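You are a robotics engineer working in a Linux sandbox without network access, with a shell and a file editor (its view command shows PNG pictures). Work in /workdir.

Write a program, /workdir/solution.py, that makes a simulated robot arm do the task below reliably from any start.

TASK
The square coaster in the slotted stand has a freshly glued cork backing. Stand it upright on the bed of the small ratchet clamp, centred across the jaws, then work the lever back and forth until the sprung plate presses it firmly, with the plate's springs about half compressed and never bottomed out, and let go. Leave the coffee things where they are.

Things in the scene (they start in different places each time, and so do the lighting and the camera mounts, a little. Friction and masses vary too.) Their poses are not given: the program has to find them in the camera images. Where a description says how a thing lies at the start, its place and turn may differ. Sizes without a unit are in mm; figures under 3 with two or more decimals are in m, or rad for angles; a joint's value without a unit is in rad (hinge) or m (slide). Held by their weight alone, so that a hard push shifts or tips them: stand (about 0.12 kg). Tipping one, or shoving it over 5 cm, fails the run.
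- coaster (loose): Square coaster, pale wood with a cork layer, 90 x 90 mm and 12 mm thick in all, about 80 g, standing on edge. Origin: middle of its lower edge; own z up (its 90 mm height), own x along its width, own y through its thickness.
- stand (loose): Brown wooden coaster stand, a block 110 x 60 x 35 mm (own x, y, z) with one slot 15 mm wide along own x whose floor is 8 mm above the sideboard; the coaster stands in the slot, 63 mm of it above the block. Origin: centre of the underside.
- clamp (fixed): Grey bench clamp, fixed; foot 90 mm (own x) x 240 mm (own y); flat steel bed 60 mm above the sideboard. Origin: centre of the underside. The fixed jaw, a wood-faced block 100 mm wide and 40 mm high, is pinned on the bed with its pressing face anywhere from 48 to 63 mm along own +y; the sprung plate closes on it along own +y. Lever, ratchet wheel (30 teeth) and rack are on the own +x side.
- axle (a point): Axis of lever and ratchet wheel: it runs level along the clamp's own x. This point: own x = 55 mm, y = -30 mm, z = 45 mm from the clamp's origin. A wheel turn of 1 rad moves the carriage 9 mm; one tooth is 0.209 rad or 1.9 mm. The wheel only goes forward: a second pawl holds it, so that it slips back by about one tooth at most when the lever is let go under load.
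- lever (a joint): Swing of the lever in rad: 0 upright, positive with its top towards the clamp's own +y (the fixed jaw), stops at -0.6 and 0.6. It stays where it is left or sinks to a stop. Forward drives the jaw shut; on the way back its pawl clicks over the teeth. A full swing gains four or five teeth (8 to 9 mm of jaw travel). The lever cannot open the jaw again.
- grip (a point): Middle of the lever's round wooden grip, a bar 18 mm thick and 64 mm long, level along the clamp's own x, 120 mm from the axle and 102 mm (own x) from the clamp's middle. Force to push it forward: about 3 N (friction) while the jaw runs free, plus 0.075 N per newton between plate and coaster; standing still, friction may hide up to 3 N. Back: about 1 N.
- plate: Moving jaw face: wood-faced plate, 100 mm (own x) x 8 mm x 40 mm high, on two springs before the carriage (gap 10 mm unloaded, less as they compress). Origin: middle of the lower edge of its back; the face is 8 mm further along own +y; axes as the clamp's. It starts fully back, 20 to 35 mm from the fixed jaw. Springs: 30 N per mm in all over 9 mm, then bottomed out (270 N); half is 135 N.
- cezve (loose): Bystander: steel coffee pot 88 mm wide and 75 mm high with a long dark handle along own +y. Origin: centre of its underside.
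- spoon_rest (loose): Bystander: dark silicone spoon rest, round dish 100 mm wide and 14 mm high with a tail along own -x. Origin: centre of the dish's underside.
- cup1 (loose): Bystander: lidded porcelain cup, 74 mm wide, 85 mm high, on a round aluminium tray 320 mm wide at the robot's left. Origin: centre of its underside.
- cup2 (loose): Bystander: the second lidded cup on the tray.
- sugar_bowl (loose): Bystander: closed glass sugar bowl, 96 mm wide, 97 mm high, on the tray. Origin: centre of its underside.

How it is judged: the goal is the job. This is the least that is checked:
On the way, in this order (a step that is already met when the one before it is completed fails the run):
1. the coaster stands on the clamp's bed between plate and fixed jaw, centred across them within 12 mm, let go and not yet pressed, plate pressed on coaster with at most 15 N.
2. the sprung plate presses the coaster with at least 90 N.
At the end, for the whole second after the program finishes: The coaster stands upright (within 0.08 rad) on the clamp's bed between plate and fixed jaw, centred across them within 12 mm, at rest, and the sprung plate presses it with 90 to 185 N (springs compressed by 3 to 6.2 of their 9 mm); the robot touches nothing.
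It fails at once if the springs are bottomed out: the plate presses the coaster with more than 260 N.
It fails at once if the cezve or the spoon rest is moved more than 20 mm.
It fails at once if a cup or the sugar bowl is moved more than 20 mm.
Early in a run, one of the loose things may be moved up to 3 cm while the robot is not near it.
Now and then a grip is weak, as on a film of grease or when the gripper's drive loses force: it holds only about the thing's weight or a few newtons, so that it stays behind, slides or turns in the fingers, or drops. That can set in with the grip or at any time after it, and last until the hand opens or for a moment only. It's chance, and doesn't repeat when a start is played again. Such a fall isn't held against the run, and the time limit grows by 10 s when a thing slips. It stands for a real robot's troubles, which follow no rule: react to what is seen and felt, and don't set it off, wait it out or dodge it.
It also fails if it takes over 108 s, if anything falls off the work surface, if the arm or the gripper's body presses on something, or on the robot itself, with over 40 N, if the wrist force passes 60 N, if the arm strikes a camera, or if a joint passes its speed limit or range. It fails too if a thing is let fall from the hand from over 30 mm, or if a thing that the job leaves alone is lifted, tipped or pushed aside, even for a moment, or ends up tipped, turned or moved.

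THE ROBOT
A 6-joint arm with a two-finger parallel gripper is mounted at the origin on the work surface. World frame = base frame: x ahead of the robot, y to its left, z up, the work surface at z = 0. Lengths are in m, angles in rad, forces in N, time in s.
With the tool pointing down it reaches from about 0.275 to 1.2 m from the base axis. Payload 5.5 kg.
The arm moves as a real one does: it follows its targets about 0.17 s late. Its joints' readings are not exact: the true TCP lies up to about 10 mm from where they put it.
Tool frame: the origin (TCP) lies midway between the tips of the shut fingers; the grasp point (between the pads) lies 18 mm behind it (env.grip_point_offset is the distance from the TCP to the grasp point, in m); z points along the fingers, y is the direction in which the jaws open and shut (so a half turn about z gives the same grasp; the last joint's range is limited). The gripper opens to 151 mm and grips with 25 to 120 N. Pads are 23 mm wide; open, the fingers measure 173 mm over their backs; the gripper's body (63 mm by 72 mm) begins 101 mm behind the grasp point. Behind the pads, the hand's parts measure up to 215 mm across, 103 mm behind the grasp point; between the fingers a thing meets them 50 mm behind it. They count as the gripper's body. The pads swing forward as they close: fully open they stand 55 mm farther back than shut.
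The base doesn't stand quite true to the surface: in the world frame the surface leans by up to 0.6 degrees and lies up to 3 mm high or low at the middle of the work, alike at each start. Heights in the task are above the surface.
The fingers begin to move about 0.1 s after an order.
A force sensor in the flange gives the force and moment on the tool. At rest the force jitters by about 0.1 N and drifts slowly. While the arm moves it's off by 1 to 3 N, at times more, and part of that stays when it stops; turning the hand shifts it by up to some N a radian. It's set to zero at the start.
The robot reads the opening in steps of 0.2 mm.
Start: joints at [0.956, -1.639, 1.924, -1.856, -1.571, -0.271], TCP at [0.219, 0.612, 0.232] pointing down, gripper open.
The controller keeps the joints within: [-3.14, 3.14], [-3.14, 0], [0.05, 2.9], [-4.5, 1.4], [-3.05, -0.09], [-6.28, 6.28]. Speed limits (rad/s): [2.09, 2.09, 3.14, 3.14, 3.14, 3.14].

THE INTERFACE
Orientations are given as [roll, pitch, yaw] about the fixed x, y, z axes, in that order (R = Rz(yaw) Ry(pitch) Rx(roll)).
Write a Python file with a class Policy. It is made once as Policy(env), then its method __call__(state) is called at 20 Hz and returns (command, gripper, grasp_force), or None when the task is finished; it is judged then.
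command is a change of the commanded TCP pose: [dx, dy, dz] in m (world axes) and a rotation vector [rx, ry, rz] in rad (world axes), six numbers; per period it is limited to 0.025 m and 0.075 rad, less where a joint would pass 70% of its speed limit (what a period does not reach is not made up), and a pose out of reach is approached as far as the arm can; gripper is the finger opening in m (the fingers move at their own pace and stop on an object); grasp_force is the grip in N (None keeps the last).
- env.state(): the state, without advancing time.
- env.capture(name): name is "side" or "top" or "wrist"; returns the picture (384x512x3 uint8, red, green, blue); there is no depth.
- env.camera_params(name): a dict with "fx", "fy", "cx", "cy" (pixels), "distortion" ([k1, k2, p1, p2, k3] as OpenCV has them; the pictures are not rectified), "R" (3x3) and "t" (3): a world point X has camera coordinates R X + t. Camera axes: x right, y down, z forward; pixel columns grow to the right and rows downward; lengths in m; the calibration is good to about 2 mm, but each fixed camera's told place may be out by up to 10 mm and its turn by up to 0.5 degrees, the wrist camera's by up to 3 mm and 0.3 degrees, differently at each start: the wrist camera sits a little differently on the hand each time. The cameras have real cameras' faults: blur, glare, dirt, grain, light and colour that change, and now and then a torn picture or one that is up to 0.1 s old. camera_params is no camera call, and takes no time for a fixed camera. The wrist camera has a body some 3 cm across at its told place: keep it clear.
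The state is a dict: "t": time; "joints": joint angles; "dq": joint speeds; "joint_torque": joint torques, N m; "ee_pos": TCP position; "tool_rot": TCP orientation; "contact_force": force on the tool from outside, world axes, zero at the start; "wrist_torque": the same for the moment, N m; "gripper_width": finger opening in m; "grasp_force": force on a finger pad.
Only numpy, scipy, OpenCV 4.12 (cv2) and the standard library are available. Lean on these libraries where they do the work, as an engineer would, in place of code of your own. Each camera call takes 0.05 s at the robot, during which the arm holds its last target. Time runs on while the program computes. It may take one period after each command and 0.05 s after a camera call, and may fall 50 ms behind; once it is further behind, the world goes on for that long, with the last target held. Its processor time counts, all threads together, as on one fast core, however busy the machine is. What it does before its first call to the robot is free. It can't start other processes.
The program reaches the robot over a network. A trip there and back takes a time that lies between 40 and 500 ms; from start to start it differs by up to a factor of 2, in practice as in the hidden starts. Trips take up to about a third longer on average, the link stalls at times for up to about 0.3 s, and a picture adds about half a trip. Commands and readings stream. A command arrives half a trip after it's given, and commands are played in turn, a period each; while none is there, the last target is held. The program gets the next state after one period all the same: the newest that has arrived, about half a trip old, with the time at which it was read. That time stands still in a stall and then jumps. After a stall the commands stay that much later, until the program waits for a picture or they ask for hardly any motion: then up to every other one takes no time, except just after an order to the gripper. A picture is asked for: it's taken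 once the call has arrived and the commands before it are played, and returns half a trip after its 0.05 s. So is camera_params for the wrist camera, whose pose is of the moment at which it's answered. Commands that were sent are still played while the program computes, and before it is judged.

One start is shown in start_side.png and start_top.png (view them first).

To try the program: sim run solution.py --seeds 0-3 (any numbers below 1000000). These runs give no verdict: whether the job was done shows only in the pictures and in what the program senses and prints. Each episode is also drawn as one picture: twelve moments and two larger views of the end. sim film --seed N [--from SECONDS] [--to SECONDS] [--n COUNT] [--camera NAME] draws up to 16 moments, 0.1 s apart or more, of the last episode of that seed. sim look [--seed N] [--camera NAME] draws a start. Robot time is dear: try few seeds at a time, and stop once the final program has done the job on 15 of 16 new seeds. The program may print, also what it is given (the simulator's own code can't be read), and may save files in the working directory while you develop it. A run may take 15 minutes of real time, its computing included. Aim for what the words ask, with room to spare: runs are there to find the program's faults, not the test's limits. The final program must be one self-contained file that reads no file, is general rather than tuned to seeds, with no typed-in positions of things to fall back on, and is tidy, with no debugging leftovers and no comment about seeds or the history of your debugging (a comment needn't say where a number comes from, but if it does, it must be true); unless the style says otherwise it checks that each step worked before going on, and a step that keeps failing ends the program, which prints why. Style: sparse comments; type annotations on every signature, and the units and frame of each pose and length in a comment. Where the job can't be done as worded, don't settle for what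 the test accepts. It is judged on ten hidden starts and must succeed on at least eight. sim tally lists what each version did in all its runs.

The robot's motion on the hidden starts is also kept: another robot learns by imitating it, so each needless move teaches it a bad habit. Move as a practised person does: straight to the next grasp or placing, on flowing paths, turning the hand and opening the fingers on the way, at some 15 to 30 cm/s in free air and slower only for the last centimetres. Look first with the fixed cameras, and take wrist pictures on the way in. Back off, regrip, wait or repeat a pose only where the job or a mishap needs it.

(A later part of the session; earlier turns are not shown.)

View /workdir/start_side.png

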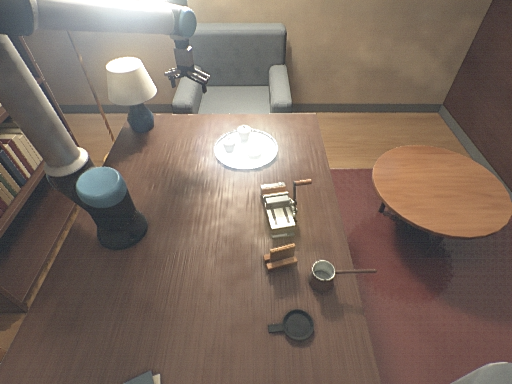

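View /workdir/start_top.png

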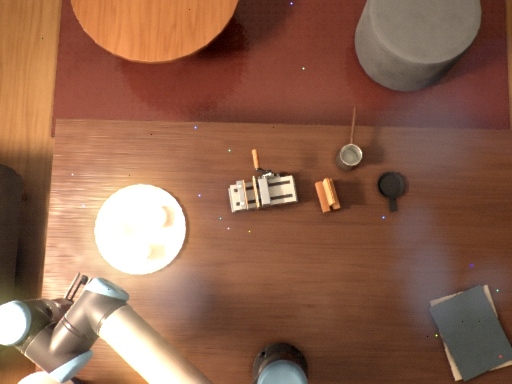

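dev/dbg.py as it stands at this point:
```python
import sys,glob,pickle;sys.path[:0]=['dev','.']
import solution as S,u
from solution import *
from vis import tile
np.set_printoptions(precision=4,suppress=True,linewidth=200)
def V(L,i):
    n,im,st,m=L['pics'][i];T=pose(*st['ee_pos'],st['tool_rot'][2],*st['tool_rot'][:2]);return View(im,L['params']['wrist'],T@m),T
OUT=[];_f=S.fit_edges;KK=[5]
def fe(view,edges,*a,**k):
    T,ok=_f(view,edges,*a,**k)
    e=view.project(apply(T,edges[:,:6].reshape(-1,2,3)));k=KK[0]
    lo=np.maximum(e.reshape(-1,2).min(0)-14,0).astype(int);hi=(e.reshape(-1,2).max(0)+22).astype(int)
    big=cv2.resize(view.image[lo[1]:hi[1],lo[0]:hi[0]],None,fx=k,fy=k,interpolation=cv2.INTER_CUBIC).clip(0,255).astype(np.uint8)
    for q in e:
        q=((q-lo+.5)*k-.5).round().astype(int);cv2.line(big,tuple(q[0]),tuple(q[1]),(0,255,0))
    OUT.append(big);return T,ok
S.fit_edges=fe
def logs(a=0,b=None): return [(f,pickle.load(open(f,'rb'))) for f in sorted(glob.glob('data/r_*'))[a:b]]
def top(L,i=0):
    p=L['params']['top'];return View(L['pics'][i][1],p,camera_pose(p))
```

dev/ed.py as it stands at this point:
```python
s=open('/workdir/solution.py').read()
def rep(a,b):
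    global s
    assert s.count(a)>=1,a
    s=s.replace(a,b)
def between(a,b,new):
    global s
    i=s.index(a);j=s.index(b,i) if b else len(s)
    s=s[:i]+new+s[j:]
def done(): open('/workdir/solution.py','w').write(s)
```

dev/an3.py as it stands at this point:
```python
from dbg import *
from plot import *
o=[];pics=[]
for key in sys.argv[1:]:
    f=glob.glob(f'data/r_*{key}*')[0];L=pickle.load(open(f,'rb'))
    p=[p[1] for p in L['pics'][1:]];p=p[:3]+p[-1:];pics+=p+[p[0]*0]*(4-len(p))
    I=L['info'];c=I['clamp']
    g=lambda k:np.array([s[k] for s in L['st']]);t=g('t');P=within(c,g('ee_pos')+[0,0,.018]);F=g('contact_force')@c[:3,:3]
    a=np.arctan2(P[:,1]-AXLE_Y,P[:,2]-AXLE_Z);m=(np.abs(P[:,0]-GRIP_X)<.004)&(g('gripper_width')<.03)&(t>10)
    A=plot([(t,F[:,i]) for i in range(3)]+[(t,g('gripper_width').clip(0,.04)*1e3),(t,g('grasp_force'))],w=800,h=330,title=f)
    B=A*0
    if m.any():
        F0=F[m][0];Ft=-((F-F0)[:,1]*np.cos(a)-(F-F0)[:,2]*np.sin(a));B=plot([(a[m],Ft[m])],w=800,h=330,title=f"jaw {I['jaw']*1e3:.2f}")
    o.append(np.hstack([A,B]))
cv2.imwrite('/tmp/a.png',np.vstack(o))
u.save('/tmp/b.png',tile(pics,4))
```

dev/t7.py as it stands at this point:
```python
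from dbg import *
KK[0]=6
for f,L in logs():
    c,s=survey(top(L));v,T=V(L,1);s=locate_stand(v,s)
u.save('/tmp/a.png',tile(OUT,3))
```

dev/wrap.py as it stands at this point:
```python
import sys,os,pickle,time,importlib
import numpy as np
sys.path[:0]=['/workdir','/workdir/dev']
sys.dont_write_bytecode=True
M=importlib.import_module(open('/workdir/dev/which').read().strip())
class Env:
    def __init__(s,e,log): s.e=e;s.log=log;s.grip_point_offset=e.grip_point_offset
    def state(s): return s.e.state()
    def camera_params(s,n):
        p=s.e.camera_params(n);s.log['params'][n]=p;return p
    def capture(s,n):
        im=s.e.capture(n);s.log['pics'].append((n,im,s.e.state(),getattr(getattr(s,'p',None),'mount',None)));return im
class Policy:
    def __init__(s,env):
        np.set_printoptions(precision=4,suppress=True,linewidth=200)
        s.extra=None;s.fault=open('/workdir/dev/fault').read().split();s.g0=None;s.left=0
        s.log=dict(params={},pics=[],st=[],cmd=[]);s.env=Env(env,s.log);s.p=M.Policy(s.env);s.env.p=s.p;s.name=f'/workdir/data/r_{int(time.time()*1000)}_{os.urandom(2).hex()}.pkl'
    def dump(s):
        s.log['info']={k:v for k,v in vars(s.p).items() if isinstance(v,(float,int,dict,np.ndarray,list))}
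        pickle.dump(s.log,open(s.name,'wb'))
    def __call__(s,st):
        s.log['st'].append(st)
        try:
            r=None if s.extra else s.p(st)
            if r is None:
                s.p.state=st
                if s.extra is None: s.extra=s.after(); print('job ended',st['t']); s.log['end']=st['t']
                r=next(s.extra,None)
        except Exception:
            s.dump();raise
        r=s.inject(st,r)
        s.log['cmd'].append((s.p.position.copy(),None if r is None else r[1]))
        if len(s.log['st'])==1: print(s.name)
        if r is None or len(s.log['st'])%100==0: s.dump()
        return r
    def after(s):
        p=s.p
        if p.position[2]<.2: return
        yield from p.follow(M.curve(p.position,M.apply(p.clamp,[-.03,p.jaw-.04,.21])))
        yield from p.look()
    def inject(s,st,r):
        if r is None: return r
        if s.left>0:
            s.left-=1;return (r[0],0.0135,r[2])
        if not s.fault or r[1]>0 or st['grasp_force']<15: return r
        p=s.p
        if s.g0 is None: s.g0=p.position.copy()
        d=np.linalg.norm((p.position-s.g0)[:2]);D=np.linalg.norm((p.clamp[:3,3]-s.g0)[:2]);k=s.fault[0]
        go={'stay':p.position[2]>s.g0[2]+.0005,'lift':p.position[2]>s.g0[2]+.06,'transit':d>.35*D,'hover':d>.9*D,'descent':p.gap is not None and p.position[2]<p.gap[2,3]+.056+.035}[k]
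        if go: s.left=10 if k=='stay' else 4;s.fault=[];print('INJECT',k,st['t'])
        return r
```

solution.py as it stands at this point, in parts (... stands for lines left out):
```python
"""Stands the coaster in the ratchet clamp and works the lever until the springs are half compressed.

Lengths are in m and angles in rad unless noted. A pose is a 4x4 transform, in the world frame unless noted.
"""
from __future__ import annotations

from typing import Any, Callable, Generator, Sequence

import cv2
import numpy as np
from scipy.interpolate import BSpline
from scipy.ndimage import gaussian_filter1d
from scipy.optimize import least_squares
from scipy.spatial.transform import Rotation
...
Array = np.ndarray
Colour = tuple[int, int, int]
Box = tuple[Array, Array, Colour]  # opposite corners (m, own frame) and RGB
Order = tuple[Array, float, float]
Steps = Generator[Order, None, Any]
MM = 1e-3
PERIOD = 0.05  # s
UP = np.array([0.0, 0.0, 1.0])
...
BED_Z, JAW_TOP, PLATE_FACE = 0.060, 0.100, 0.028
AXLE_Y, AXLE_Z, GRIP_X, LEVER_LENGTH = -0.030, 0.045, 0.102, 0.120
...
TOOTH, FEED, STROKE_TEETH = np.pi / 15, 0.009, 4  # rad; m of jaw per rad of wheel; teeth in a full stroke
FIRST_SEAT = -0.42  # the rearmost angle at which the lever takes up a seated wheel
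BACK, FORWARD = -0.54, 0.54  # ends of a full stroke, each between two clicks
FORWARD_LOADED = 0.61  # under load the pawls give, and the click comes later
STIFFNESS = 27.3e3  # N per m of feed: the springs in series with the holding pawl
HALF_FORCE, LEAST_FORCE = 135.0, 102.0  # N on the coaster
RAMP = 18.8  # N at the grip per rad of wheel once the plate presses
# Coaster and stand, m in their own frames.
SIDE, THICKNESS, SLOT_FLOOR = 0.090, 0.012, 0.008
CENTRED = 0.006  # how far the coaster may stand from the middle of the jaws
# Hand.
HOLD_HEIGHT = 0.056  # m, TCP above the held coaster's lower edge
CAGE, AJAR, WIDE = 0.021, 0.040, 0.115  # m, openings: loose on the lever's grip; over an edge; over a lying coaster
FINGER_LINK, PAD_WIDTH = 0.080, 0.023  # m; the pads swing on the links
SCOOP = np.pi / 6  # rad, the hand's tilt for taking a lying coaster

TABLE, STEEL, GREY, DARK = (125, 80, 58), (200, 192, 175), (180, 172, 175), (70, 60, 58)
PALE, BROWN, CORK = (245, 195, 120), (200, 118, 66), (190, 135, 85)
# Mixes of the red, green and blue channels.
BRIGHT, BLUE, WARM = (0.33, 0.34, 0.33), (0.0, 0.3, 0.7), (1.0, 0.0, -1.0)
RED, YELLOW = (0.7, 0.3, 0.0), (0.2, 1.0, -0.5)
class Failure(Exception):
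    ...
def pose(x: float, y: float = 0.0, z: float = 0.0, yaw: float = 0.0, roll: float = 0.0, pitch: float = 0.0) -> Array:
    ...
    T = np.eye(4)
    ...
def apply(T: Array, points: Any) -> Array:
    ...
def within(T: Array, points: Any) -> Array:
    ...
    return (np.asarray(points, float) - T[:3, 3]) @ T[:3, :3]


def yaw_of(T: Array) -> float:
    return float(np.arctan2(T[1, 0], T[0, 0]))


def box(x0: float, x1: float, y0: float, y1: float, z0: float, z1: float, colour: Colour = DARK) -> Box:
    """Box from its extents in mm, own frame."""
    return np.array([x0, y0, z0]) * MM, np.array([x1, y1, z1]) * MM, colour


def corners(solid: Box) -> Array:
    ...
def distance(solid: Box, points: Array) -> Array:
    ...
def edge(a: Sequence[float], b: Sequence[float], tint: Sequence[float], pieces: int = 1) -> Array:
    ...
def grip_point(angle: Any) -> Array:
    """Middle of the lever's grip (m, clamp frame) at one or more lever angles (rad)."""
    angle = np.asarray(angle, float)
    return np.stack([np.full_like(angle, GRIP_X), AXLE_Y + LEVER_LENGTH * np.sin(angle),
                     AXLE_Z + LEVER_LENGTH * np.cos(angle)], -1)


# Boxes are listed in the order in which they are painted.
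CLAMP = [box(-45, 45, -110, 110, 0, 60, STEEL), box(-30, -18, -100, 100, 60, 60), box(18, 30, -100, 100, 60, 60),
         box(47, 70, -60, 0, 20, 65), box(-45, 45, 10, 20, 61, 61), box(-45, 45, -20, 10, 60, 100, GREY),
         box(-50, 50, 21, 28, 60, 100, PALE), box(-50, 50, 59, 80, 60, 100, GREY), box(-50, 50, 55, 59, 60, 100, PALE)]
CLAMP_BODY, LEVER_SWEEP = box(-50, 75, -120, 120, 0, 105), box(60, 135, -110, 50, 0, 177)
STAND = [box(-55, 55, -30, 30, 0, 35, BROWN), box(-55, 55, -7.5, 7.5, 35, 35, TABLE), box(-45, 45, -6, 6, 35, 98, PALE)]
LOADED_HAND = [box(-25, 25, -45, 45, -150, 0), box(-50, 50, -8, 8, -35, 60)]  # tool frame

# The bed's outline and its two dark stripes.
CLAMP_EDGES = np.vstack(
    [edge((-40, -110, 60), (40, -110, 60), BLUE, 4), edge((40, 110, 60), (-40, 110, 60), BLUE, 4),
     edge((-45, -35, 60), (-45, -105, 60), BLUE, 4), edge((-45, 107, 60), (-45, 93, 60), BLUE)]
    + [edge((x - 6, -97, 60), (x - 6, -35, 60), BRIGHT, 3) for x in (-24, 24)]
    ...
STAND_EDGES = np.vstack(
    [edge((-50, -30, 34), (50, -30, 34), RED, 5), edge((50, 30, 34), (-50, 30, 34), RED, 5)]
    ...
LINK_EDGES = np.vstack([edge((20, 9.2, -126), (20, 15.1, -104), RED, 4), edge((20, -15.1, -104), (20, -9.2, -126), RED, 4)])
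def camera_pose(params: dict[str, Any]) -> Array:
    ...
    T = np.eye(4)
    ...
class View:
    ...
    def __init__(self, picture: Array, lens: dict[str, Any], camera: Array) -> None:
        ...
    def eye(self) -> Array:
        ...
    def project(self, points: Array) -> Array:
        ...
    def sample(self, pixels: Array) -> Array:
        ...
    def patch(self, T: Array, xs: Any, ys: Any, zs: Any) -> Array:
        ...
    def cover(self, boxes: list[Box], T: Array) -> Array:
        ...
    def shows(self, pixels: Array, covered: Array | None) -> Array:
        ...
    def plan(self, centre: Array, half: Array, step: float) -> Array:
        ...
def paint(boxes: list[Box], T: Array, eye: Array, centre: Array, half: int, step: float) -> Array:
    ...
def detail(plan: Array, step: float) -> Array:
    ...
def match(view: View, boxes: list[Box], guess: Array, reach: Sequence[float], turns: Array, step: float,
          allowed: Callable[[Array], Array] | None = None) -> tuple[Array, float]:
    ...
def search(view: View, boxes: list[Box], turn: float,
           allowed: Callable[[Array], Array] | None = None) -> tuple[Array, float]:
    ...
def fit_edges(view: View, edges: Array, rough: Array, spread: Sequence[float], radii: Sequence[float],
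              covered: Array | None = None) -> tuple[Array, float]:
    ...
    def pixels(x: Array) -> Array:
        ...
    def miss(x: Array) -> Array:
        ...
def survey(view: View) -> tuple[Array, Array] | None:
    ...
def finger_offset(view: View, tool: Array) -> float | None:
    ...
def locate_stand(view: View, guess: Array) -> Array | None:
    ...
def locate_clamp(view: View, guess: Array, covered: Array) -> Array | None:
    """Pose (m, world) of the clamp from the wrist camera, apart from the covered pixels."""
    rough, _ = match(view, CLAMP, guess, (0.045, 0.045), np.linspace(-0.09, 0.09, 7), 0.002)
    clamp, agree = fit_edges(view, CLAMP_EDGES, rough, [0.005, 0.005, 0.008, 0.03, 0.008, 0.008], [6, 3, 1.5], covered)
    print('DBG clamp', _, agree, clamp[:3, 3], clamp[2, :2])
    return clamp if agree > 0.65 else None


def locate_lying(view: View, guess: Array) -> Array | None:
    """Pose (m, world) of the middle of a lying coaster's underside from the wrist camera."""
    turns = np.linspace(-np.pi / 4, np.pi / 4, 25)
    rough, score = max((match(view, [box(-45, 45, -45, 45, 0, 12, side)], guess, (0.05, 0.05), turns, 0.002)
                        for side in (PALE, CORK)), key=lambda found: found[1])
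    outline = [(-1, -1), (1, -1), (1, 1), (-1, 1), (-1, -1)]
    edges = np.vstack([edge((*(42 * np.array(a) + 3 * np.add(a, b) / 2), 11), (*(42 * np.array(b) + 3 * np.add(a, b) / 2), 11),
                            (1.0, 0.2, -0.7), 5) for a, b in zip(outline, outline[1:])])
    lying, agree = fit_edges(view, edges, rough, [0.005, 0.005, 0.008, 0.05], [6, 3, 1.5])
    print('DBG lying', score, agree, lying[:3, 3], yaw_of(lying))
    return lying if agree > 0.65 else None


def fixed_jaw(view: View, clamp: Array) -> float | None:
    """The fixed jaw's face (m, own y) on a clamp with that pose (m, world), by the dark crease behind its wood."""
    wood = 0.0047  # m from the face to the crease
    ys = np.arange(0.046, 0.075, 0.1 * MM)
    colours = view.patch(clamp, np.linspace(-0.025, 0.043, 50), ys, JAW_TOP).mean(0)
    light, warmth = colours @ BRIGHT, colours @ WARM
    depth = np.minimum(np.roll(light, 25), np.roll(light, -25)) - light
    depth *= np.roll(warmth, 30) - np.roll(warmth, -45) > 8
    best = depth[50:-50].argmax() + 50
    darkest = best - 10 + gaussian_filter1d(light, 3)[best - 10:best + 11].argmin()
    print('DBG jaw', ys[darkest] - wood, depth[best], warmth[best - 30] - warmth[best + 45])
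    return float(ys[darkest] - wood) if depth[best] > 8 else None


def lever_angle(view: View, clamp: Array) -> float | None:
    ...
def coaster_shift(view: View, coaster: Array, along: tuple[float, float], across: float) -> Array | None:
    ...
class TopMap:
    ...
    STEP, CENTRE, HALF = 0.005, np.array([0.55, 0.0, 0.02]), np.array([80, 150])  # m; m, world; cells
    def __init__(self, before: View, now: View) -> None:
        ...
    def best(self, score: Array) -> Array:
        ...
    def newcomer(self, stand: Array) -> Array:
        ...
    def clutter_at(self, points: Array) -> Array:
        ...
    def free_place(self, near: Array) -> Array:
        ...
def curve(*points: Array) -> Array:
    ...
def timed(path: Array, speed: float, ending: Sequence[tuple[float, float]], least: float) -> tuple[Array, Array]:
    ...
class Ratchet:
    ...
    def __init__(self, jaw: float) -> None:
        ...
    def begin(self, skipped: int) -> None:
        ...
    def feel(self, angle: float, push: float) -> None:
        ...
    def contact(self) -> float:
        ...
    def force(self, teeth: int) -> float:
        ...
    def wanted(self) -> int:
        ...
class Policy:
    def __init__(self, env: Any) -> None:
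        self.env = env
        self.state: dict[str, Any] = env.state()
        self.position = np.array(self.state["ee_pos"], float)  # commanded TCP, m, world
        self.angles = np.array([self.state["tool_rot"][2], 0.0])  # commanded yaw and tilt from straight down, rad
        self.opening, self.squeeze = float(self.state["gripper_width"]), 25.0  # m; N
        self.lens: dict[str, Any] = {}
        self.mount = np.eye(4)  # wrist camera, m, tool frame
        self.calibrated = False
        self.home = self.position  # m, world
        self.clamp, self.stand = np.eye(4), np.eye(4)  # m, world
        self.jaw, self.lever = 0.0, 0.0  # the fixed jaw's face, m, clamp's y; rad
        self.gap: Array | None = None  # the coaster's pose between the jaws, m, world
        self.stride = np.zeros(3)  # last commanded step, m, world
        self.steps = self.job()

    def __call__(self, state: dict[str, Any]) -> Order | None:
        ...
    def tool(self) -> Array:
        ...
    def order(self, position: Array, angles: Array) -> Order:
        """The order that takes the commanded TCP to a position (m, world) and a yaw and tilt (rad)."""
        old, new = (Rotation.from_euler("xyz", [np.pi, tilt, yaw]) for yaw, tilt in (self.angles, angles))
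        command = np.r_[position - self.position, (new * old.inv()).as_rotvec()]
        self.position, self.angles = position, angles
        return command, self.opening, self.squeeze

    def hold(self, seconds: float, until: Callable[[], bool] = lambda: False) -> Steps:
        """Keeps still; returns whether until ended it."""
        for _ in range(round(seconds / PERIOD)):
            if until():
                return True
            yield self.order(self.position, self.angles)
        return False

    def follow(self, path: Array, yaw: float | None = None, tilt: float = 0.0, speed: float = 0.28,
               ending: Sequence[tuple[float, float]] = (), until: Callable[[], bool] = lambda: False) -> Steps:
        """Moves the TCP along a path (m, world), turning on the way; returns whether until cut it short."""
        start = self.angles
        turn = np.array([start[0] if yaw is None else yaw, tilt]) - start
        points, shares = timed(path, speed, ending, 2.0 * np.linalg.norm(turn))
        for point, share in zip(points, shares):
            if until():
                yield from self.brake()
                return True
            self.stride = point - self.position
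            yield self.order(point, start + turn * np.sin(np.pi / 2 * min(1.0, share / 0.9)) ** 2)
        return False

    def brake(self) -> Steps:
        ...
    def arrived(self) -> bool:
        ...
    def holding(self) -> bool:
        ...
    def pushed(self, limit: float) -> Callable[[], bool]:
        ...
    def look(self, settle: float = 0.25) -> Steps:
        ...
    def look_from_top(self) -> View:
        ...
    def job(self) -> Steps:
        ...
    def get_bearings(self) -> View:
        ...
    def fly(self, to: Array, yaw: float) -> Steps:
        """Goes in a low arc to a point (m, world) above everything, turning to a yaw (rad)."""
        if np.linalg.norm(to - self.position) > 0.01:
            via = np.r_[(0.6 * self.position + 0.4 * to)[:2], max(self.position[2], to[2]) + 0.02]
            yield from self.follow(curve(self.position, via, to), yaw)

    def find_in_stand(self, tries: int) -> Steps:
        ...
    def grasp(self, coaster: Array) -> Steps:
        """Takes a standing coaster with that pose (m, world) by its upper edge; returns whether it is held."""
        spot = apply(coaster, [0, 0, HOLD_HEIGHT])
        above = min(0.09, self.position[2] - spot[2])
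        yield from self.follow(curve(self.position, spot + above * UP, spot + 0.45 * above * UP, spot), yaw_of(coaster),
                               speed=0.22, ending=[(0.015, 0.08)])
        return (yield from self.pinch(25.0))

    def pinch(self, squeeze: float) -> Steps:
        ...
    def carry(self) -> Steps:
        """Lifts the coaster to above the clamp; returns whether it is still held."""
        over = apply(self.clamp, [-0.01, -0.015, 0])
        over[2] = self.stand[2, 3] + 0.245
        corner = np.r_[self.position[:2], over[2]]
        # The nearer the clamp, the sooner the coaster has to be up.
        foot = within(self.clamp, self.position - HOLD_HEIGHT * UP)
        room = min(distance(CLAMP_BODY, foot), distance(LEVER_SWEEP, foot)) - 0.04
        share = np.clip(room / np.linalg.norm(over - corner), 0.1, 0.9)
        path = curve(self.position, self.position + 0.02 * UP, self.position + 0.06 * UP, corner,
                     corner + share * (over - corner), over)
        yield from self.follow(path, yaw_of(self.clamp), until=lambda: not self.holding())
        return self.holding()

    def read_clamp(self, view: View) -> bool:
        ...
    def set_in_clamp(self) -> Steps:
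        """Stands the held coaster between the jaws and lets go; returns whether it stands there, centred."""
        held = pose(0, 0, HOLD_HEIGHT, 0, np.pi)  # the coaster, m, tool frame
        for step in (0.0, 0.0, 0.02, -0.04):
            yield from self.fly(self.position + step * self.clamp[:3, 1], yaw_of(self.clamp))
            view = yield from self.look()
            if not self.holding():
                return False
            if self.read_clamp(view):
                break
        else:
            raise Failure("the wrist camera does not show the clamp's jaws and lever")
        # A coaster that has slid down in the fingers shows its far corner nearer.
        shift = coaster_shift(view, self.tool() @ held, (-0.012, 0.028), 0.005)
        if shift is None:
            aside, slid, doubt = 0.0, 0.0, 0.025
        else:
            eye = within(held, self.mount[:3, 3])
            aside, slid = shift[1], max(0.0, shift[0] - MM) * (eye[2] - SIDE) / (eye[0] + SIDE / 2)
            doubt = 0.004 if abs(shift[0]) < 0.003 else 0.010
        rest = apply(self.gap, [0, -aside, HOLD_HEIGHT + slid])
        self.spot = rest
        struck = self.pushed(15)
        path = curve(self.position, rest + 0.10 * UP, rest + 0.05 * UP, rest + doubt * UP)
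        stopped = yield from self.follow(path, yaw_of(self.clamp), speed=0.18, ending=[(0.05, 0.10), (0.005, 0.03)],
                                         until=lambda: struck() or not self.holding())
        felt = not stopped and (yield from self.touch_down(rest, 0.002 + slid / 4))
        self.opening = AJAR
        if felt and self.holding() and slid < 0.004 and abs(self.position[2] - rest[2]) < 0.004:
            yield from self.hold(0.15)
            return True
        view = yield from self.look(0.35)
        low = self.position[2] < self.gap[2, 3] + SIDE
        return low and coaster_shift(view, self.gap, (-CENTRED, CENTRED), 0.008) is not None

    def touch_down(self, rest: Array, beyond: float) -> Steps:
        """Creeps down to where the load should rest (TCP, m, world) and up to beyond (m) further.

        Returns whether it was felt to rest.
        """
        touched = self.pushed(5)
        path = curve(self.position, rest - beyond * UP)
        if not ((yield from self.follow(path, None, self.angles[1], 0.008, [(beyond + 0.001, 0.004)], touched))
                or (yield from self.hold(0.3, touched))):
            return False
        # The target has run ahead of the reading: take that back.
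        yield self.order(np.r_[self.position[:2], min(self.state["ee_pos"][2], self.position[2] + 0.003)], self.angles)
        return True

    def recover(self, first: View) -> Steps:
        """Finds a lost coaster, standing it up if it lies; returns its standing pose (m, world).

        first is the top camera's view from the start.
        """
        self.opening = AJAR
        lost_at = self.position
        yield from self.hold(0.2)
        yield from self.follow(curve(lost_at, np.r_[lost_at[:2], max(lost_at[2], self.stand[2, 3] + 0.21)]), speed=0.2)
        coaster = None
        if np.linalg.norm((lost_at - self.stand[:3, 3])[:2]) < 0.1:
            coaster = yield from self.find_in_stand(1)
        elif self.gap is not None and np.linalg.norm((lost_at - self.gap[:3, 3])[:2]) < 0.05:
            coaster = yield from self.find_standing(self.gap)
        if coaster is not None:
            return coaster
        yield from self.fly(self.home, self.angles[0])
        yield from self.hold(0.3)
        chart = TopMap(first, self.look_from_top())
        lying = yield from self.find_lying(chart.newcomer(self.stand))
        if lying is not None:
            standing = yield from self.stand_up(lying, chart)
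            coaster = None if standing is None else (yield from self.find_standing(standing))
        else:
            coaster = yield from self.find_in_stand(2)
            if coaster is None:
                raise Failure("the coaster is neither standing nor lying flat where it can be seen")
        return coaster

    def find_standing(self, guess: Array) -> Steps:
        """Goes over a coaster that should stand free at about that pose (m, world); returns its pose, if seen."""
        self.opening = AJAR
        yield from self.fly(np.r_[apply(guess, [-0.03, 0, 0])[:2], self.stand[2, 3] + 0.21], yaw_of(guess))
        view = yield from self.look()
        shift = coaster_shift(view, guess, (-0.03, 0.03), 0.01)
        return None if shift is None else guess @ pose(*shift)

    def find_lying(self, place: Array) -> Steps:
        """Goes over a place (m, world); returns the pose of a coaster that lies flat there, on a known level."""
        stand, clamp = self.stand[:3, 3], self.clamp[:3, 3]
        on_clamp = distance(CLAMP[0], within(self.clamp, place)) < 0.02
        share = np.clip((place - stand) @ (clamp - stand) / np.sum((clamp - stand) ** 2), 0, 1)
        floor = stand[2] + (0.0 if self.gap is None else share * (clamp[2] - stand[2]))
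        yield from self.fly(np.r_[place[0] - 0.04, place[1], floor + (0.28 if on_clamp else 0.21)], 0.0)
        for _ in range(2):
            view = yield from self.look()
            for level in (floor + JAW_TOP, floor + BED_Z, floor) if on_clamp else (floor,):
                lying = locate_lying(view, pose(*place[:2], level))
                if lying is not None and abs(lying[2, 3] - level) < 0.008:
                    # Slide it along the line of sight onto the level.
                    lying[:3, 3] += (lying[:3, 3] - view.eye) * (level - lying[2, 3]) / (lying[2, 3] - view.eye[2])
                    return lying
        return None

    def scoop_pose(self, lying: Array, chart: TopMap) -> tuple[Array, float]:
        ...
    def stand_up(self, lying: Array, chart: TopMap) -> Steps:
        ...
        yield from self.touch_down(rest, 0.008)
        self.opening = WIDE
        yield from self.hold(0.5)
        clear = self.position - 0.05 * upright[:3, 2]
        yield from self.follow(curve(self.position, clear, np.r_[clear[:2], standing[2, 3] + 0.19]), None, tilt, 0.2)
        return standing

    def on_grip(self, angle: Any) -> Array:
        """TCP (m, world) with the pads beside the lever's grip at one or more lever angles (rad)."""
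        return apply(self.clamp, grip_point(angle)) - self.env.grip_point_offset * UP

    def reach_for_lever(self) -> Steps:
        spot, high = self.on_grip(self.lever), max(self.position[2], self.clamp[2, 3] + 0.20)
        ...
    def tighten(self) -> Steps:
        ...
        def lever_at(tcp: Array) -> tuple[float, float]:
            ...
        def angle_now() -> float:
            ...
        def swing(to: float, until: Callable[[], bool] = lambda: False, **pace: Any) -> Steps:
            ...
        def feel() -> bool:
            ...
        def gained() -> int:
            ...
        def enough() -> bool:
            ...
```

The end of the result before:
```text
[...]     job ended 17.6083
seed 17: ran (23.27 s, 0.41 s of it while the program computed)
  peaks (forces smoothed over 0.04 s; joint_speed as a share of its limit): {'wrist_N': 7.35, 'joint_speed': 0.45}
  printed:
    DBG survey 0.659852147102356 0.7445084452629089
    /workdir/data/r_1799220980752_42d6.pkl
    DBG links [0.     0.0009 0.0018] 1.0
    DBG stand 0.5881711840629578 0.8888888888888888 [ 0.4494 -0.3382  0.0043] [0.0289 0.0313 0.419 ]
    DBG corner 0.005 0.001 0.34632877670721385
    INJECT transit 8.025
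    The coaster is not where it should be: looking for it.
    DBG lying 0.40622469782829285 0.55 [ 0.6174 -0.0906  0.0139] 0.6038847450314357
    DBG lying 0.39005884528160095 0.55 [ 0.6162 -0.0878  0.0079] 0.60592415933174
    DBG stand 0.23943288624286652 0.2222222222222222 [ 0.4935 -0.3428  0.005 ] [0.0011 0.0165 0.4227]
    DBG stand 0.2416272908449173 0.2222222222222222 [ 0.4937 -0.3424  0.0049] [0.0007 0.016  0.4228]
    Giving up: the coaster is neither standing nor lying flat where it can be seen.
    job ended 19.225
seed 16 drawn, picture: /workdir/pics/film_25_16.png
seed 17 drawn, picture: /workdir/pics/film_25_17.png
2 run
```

```bash
cd /workdir; cat > dev/t11.py <<'E'
from dbg import *
o=[]
for key in sys.argv[1:]:
    L=pickle.load(open(glob.glob(f'data/r_*{key}*')[0],'rb'))
    k=[i for i,p in enumerate(L['pics']) if p[0]=='top'][1]
    ch=TopMap(top(L),top(L,k));print(ch.newcomer(L['info']['stand']))
    g=lambda a,s:cv2.resize(np.repeat((a*s).clip(0,255).astype(np.uint8).T[::-1,::-1,None],3,2),(512,274))
    o+=[L['pics'][k][1],L['pics'][k+1][1],g(ch.change,500),g(ch.clutter,5)]
u.save('/tmp/a.png',tile(o,4))
E
python3 dev/t11.py 925a 42d6
```

View /tmp/a.png

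```text
[ 0.485 -0.09   0.   ]
[ 0.59  -0.075  0.   ]
```

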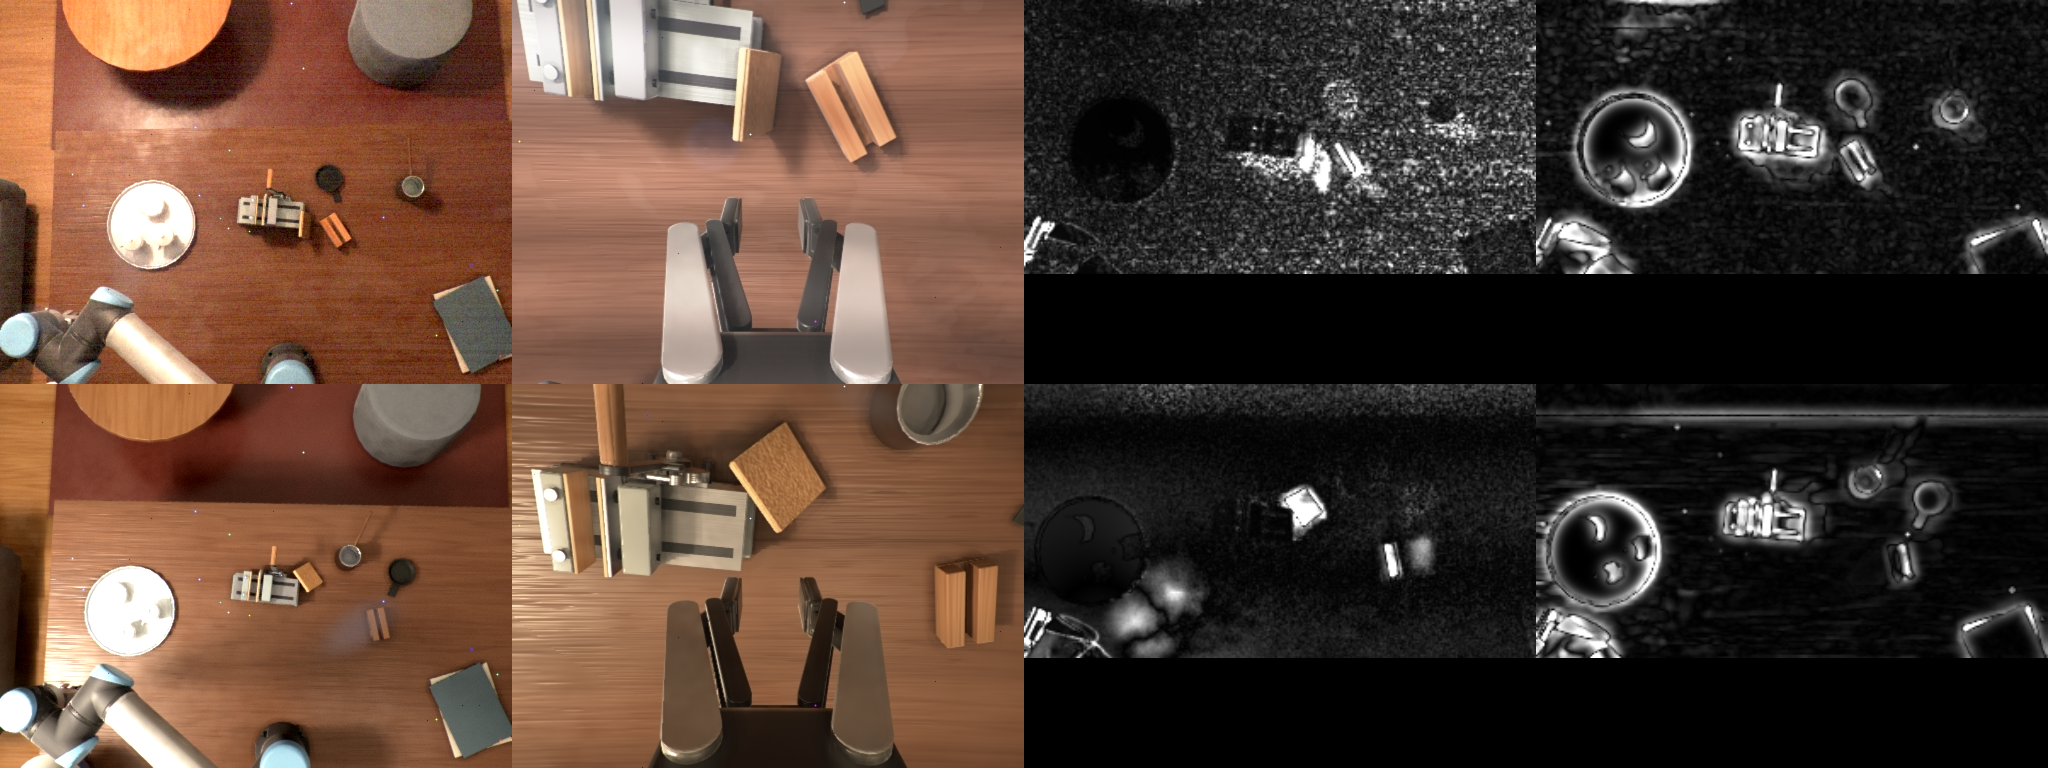

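```bash
cd /workdir; python3 - <<'E'
import sys;sys.path.insert(0,'dev')
from ed import *
between("def locate_lying(","def fixed_jaw(",'''def locate_loose(views: list[View], covered: list[Array], place: Array) -> Array | None:
    return None


''')
# three-angle hand orientation
rep('''np.array([self.state["tool_rot"][2], 0.0])  # commanded yaw and tilt from straight down, rad''','''np.array([self.state["tool_rot"][2], 0.0, 0.0])  # commanded yaw, pitch and roll from down, rad''')
rep('''a position (m, world) and a yaw and tilt (rad)."""
        old, new = (Rotation.from_euler("xyz", [np.pi, tilt, yaw]) for yaw, tilt in (self.angles, angles))''','''a position (m, world) and a yaw, pitch and roll (rad)."""
        old, new = (Rotation.from_euler("xyz", a[::-1] + [np.pi, 0, 0]) for a in (self.angles, angles))''')
between("    def follow(","        points, shares",'''    def follow(self, path: Array, angles: Sequence[float] | None = None, speed: float = 0.28,
               ending: Sequence[tuple[float, float]] = (), until: Callable[[], bool] = lambda: False) -> Steps:
        """Moves the TCP along a path (m, world), turning to angles on the way; returns whether until cut it short."""
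        start = self.angles
        turn = np.zeros(3) if angles is None else angles - start
''')
rep("via, to), yaw)","via, to), (yaw, 0, 0))")
rep("spot), yaw_of(coaster),\n                               speed=0.22","spot), facing(coaster),\n                               speed=0.22")
rep("self.follow(path, yaw_of(self.clamp),","self.follow(path, facing(self.clamp),")
rep("self.follow(path, None, self.angles[1], 0.008,","self.follow(path, None, 0.008,")
rep("def box(x0",'''def facing(T: Array) -> tuple[float, float, float]:
    """Hand angles (rad) that point it down with its jaws along the own y of a pose."""
    return yaw_of(T), 0.0, 0.0


def box(x0''')
between("        chart = TopMap(first","    def find_standing",'''        chart = TopMap(first, self.look_from_top())
        loose = yield from self.find_loose(chart.newcomer(self.stand))
        if loose is None:
            raise Failure("the coaster is nowhere to be seen")
        standing = yield from self.stand_up(loose, chart)
        return None if standing is None else (yield from self.find_standing(standing))

''')
between("    def find_lying(","    def on_grip(",'''    def find_loose(self, place: Array) -> Steps:
        """Looks at a place (m, world) from two sides; returns the pose of the coaster there, as locate_loose does."""
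        place = np.r_[place[:2], self.floor(place)]
        views, covered = [], []
        for side in (0.07, -0.07):
            yield from self.fly(place + [-0.05, side, 0.23], 0.0)
            views.append((yield from self.look()))
            covered.append(views[-1].cover(HAND, self.tool()))
        self.place = place
        return locate_loose(views, covered, place)

    def floor(self, place: Array) -> float:
        """Height (m, world) of the surface at a place (m, world), between those of the stand and the clamp."""
        stand, span = self.stand[:3, 3], self.clamp[:3, 3] - self.stand[:3, 3]
        share = 0.0 if self.gap is None else np.clip((place - stand) @ span / (span @ span), 0, 1)
        return float(stand[2] + share * span[2])

    def scoop(self, loose: Array, chart: TopMap) -> tuple[Array, Array, float]:
        """The clearest grip on two side edges of a fallen coaster (m, world; origin in its middle, z its normal).

        Returns the TCP's pose, the coaster's pose with x towards the edge to go up, and the tilt (rad) between them.
        """
        shortfall = FINGER_LINK - np.sqrt(FINGER_LINK ** 2 - (SIDE / 2) ** 2)
        # Points on the fingers, from shut on the coaster to wide open, and on the hand and camera; m, tool frame.
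        fingers = np.array([(x, side * y, z) for x in (-11.5, 0, 11.5) for side in (-1, 1) for y, z in
                            ((46, -14), (56, -14), (58, -25), (69, -25), (70, -55), (88, -75), (95, -105))]) * MM
        hand = np.vstack([fingers, corners(box(-35, 35, -70, 70, -200, -120)), self.mount[:3, 3]])
        options = []
        for quarter, depth in itertools.product(range(4), np.arange(-0.004, 0.013, 0.001)):
            coaster = loose @ pose(0, 0, 0, quarter * np.pi / 2)
            tilt = max(SCOOP, np.arcsin(coaster[2, 0]))
            tool = coaster @ pose(0.015, 0, 0, 0, np.pi, tilt) @ pose(0, 0, depth + shortfall)
            points = apply(tool, hand)
            own = within(self.clamp, points)
            room = min([distance(solid, own).min() for solid in CLAMP + [CLAMP_FOOT, LEVER_SWEEP]]
                       + [distance(STAND[0], within(self.stand, points)).min()])
            if (room > 0.002 and points[:, 2].min() > self.floor(loose[:3, 3]) + 0.002 and tool[2, 2] < -0.7
                    and np.linalg.norm(apply(tool, [0, 0, -0.4])[:2]) > 0.3):
                low = points[(points[:, 2] < 0.11) & (distance(CLAMP_BODY, own) > 0.03)]
                cost = (chart.clutter_at(low).max(initial=15) + 1000 * (max(0.0, 0.015 - room) - 2 * depth)
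                        + 30 * abs(tool[2, 1]) + abs(hand_angles(tool)[0] - np.pi / 4))
                options.append((cost, tool, coaster, tilt))
        if not options:
            raise Failure("the coaster lies where the fingers cannot get around it")
        return min(options, key=lambda option: option[0])[1:]

    def stand_up(self, loose: Array, chart: TopMap) -> Steps:
        """Stands a fallen coaster on a bare part of the surface; returns its pose (m, world) unless it slipped."""
        tool, coaster, tilt = self.scoop(loose, chart)
        spot, high = tool[:3, 3], self.stand[2, 3] + 0.27
        print('DBG scoop', spot, hand_angles(tool), tilt)
        self.opening = WIDE
        yield from self.follow(curve(self.position, np.r_[spot[:2], self.position[2]]), hand_angles(tool))
        if (yield from self.follow(curve(self.position, spot), None, 0.15, [(0.05, 0.04)], self.pushed(12))):
            raise Failure("something is in the way of the fingers around the fallen coaster")
        if not (yield from self.pinch(60.0)):
            return None
        place = chart.free_place(spot)
        standing = pose(*place[:2], self.floor(place))
        upright = pose(0, 0, 0, np.pi / 2, np.pi, tilt - np.pi / 2)
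        rest = standing[:3, 3] - apply(upright, within(tool, apply(coaster, [-SIDE / 2, 0, 0])))
        print('DBG stand up at', standing[:3, 3])
        yield from self.follow(curve(spot, np.r_[spot[:2], high]), until=lambda: not self.holding())
        yield from self.follow(curve(self.position, np.r_[rest[:2], high]), hand_angles(upright),
                               until=lambda: not self.holding())
        if not self.holding():
            return None
        yield from self.follow(curve(self.position, rest + 0.008 * UP), None, 0.2, [(0.02, 0.04)], self.pushed(12))
        yield from self.touch_down(rest, 0.008)
        self.opening = WIDE
        yield from self.hold(0.5)
        clear = self.position - 0.05 * upright[:3, 2]
        yield from self.follow(curve(self.position, clear, np.r_[clear[:2], standing[2, 3] + 0.19]), speed=0.2)
        return standing

''')
rep("def box(x0",'''def hand_angles(tool: Array) -> Array:
    """Yaw, pitch and roll from pointing down (rad) of a TCP pose, with the yaw least far from the start's."""
    roll, pitch, yaw = Rotation.from_matrix(tool[:3, :3] * [1, -1, -1]).as_euler("xyz")
    return np.array([(yaw + 0.75 * np.pi) % (2 * np.pi) - 0.75 * np.pi, pitch, roll])


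def box(x0''')
rep("LOADED_HAND = [box(-25, 25, -45, 45, -150, 0), box(-50, 50, -8, 8, -35, 60)]  # tool frame","HAND = [box(-25, 25, -52, 52, -150, 0)]  # tool frame\nLOADED_HAND = HAND + [box(-50, 50, -8, 8, -35, 60)]")
rep("CLAMP_BODY, LEVER_SWEEP = box(-50, 75, -120, 120, 0, 105), box(60, 135, -110, 50, 0, 177)","CLAMP_FOOT, CLAMP_BODY = box(-45, 45, -120, 120, 0, 12), box(-50, 75, -120, 120, 0, 105)\nLEVER_SWEEP = box(60, 135, -110, 50, 90, 177)")
rep("from typing import","import itertools\nfrom typing import")
rep("FINGER_LINK, PAD_WIDTH = 0.080, 0.023  # m; the pads swing on the links","FINGER_LINK = 0.080  # m, the radius on which the pads swing")
done()
E
sed -i 's/        if p.position\[2\]<.2: return/        if p.position[2]<.2 or not hasattr(p,"teeth"): return/' dev/wrap.py
echo transit > dev/fault; sim run dev/wrap.py --seeds 16-18 | grep -E "seed|pkl|INJ|Giv|Error|line"; echo hover > dev/fault; sim run dev/wrap.py --seeds 19-20 | grep -E "seed|pkl|INJ|Giv|Error|line";  echo lift > dev/fault; sim run dev/wrap.py --seeds 21 | grep -E "seed|pkl|INJ|Giv|Error|line"
cat > dev/t12.py <<'E'
from dbg import *
o=[]
for f,L in logs():
    if 'place' not in L['info']: continue
    k=[i for i,p in enumerate(L['pics']) if p[0]=='top']
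    if len(k)<2: continue
    print(f);k=k[1];o+=[L['pics'][k+1][1][:260],L['pics'][k+2][1][:260]]
u.save('/tmp/a.png',tile(o,4))
E
python3 dev/t12.py
```

View /tmp/a.png

```text
seed 16: ran (17.56 s, 0.26 s of it while the program computed)
    /workdir/data/r_1799221094136_8e99.pkl
    INJECT transit 7.325
    Giving up: the coaster is nowhere to be seen.
seed 17: ran (18.89 s, 0.26 s of it while the program computed)
    /workdir/data/r_1799221094164_9487.pkl
    INJECT transit 8.15
    Giving up: the coaster is nowhere to be seen.
seed 18: ran (18.87 s, 0.16 s of it while the program computed)
    /workdir/data/r_1799221094074_cd2d.pkl
    INJECT transit 7.875
    Giving up: the coaster is nowhere to be seen.
seed 16 drawn, picture: /workdir/pics/film_28_16.png
seed 17 drawn, picture: /workdir/pics/film_28_17.png
seed 18 drawn, picture: /workdir/pics/film_28_18.png
seed 19: ran (17.67 s, 0.26 s of it while the program computed)
    /workdir/data/r_1799221121598_0c14.pkl
    INJECT hover 8.9
    Giving up: the coaster is nowhere to be seen.
seed 20: stopped at 15.96 s: the arm or the gripper's body pressed on something with over 40 N (15.96 s, 0.25 s of it while the program computed)
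    /workdir/data/r_1799221121602_395c.pkl
    INJECT hover 9.2333
seed 19 drawn, picture: /workdir/pics/film_30_19.png
seed 20 drawn, picture: /workdir/pics/film_30_20.png
seed 21: ran (20.6 s, 0.28 s of it while the program computed)
    /workdir/data/r_1799221147783_bf57.pkl
    INJECT lift 7.0167
    Giving up: the coaster is nowhere to be seen.
seed 21 drawn, picture: /workdir/pics/film_31_21.png
data/r_1799221094074_cd2d.pkl
data/r_1799221094136_8e99.pkl
data/r_1799221094164_9487.pkl
data/r_1799221121598_0c14.pkl
data/r_1799221147783_bf57.pkl
```

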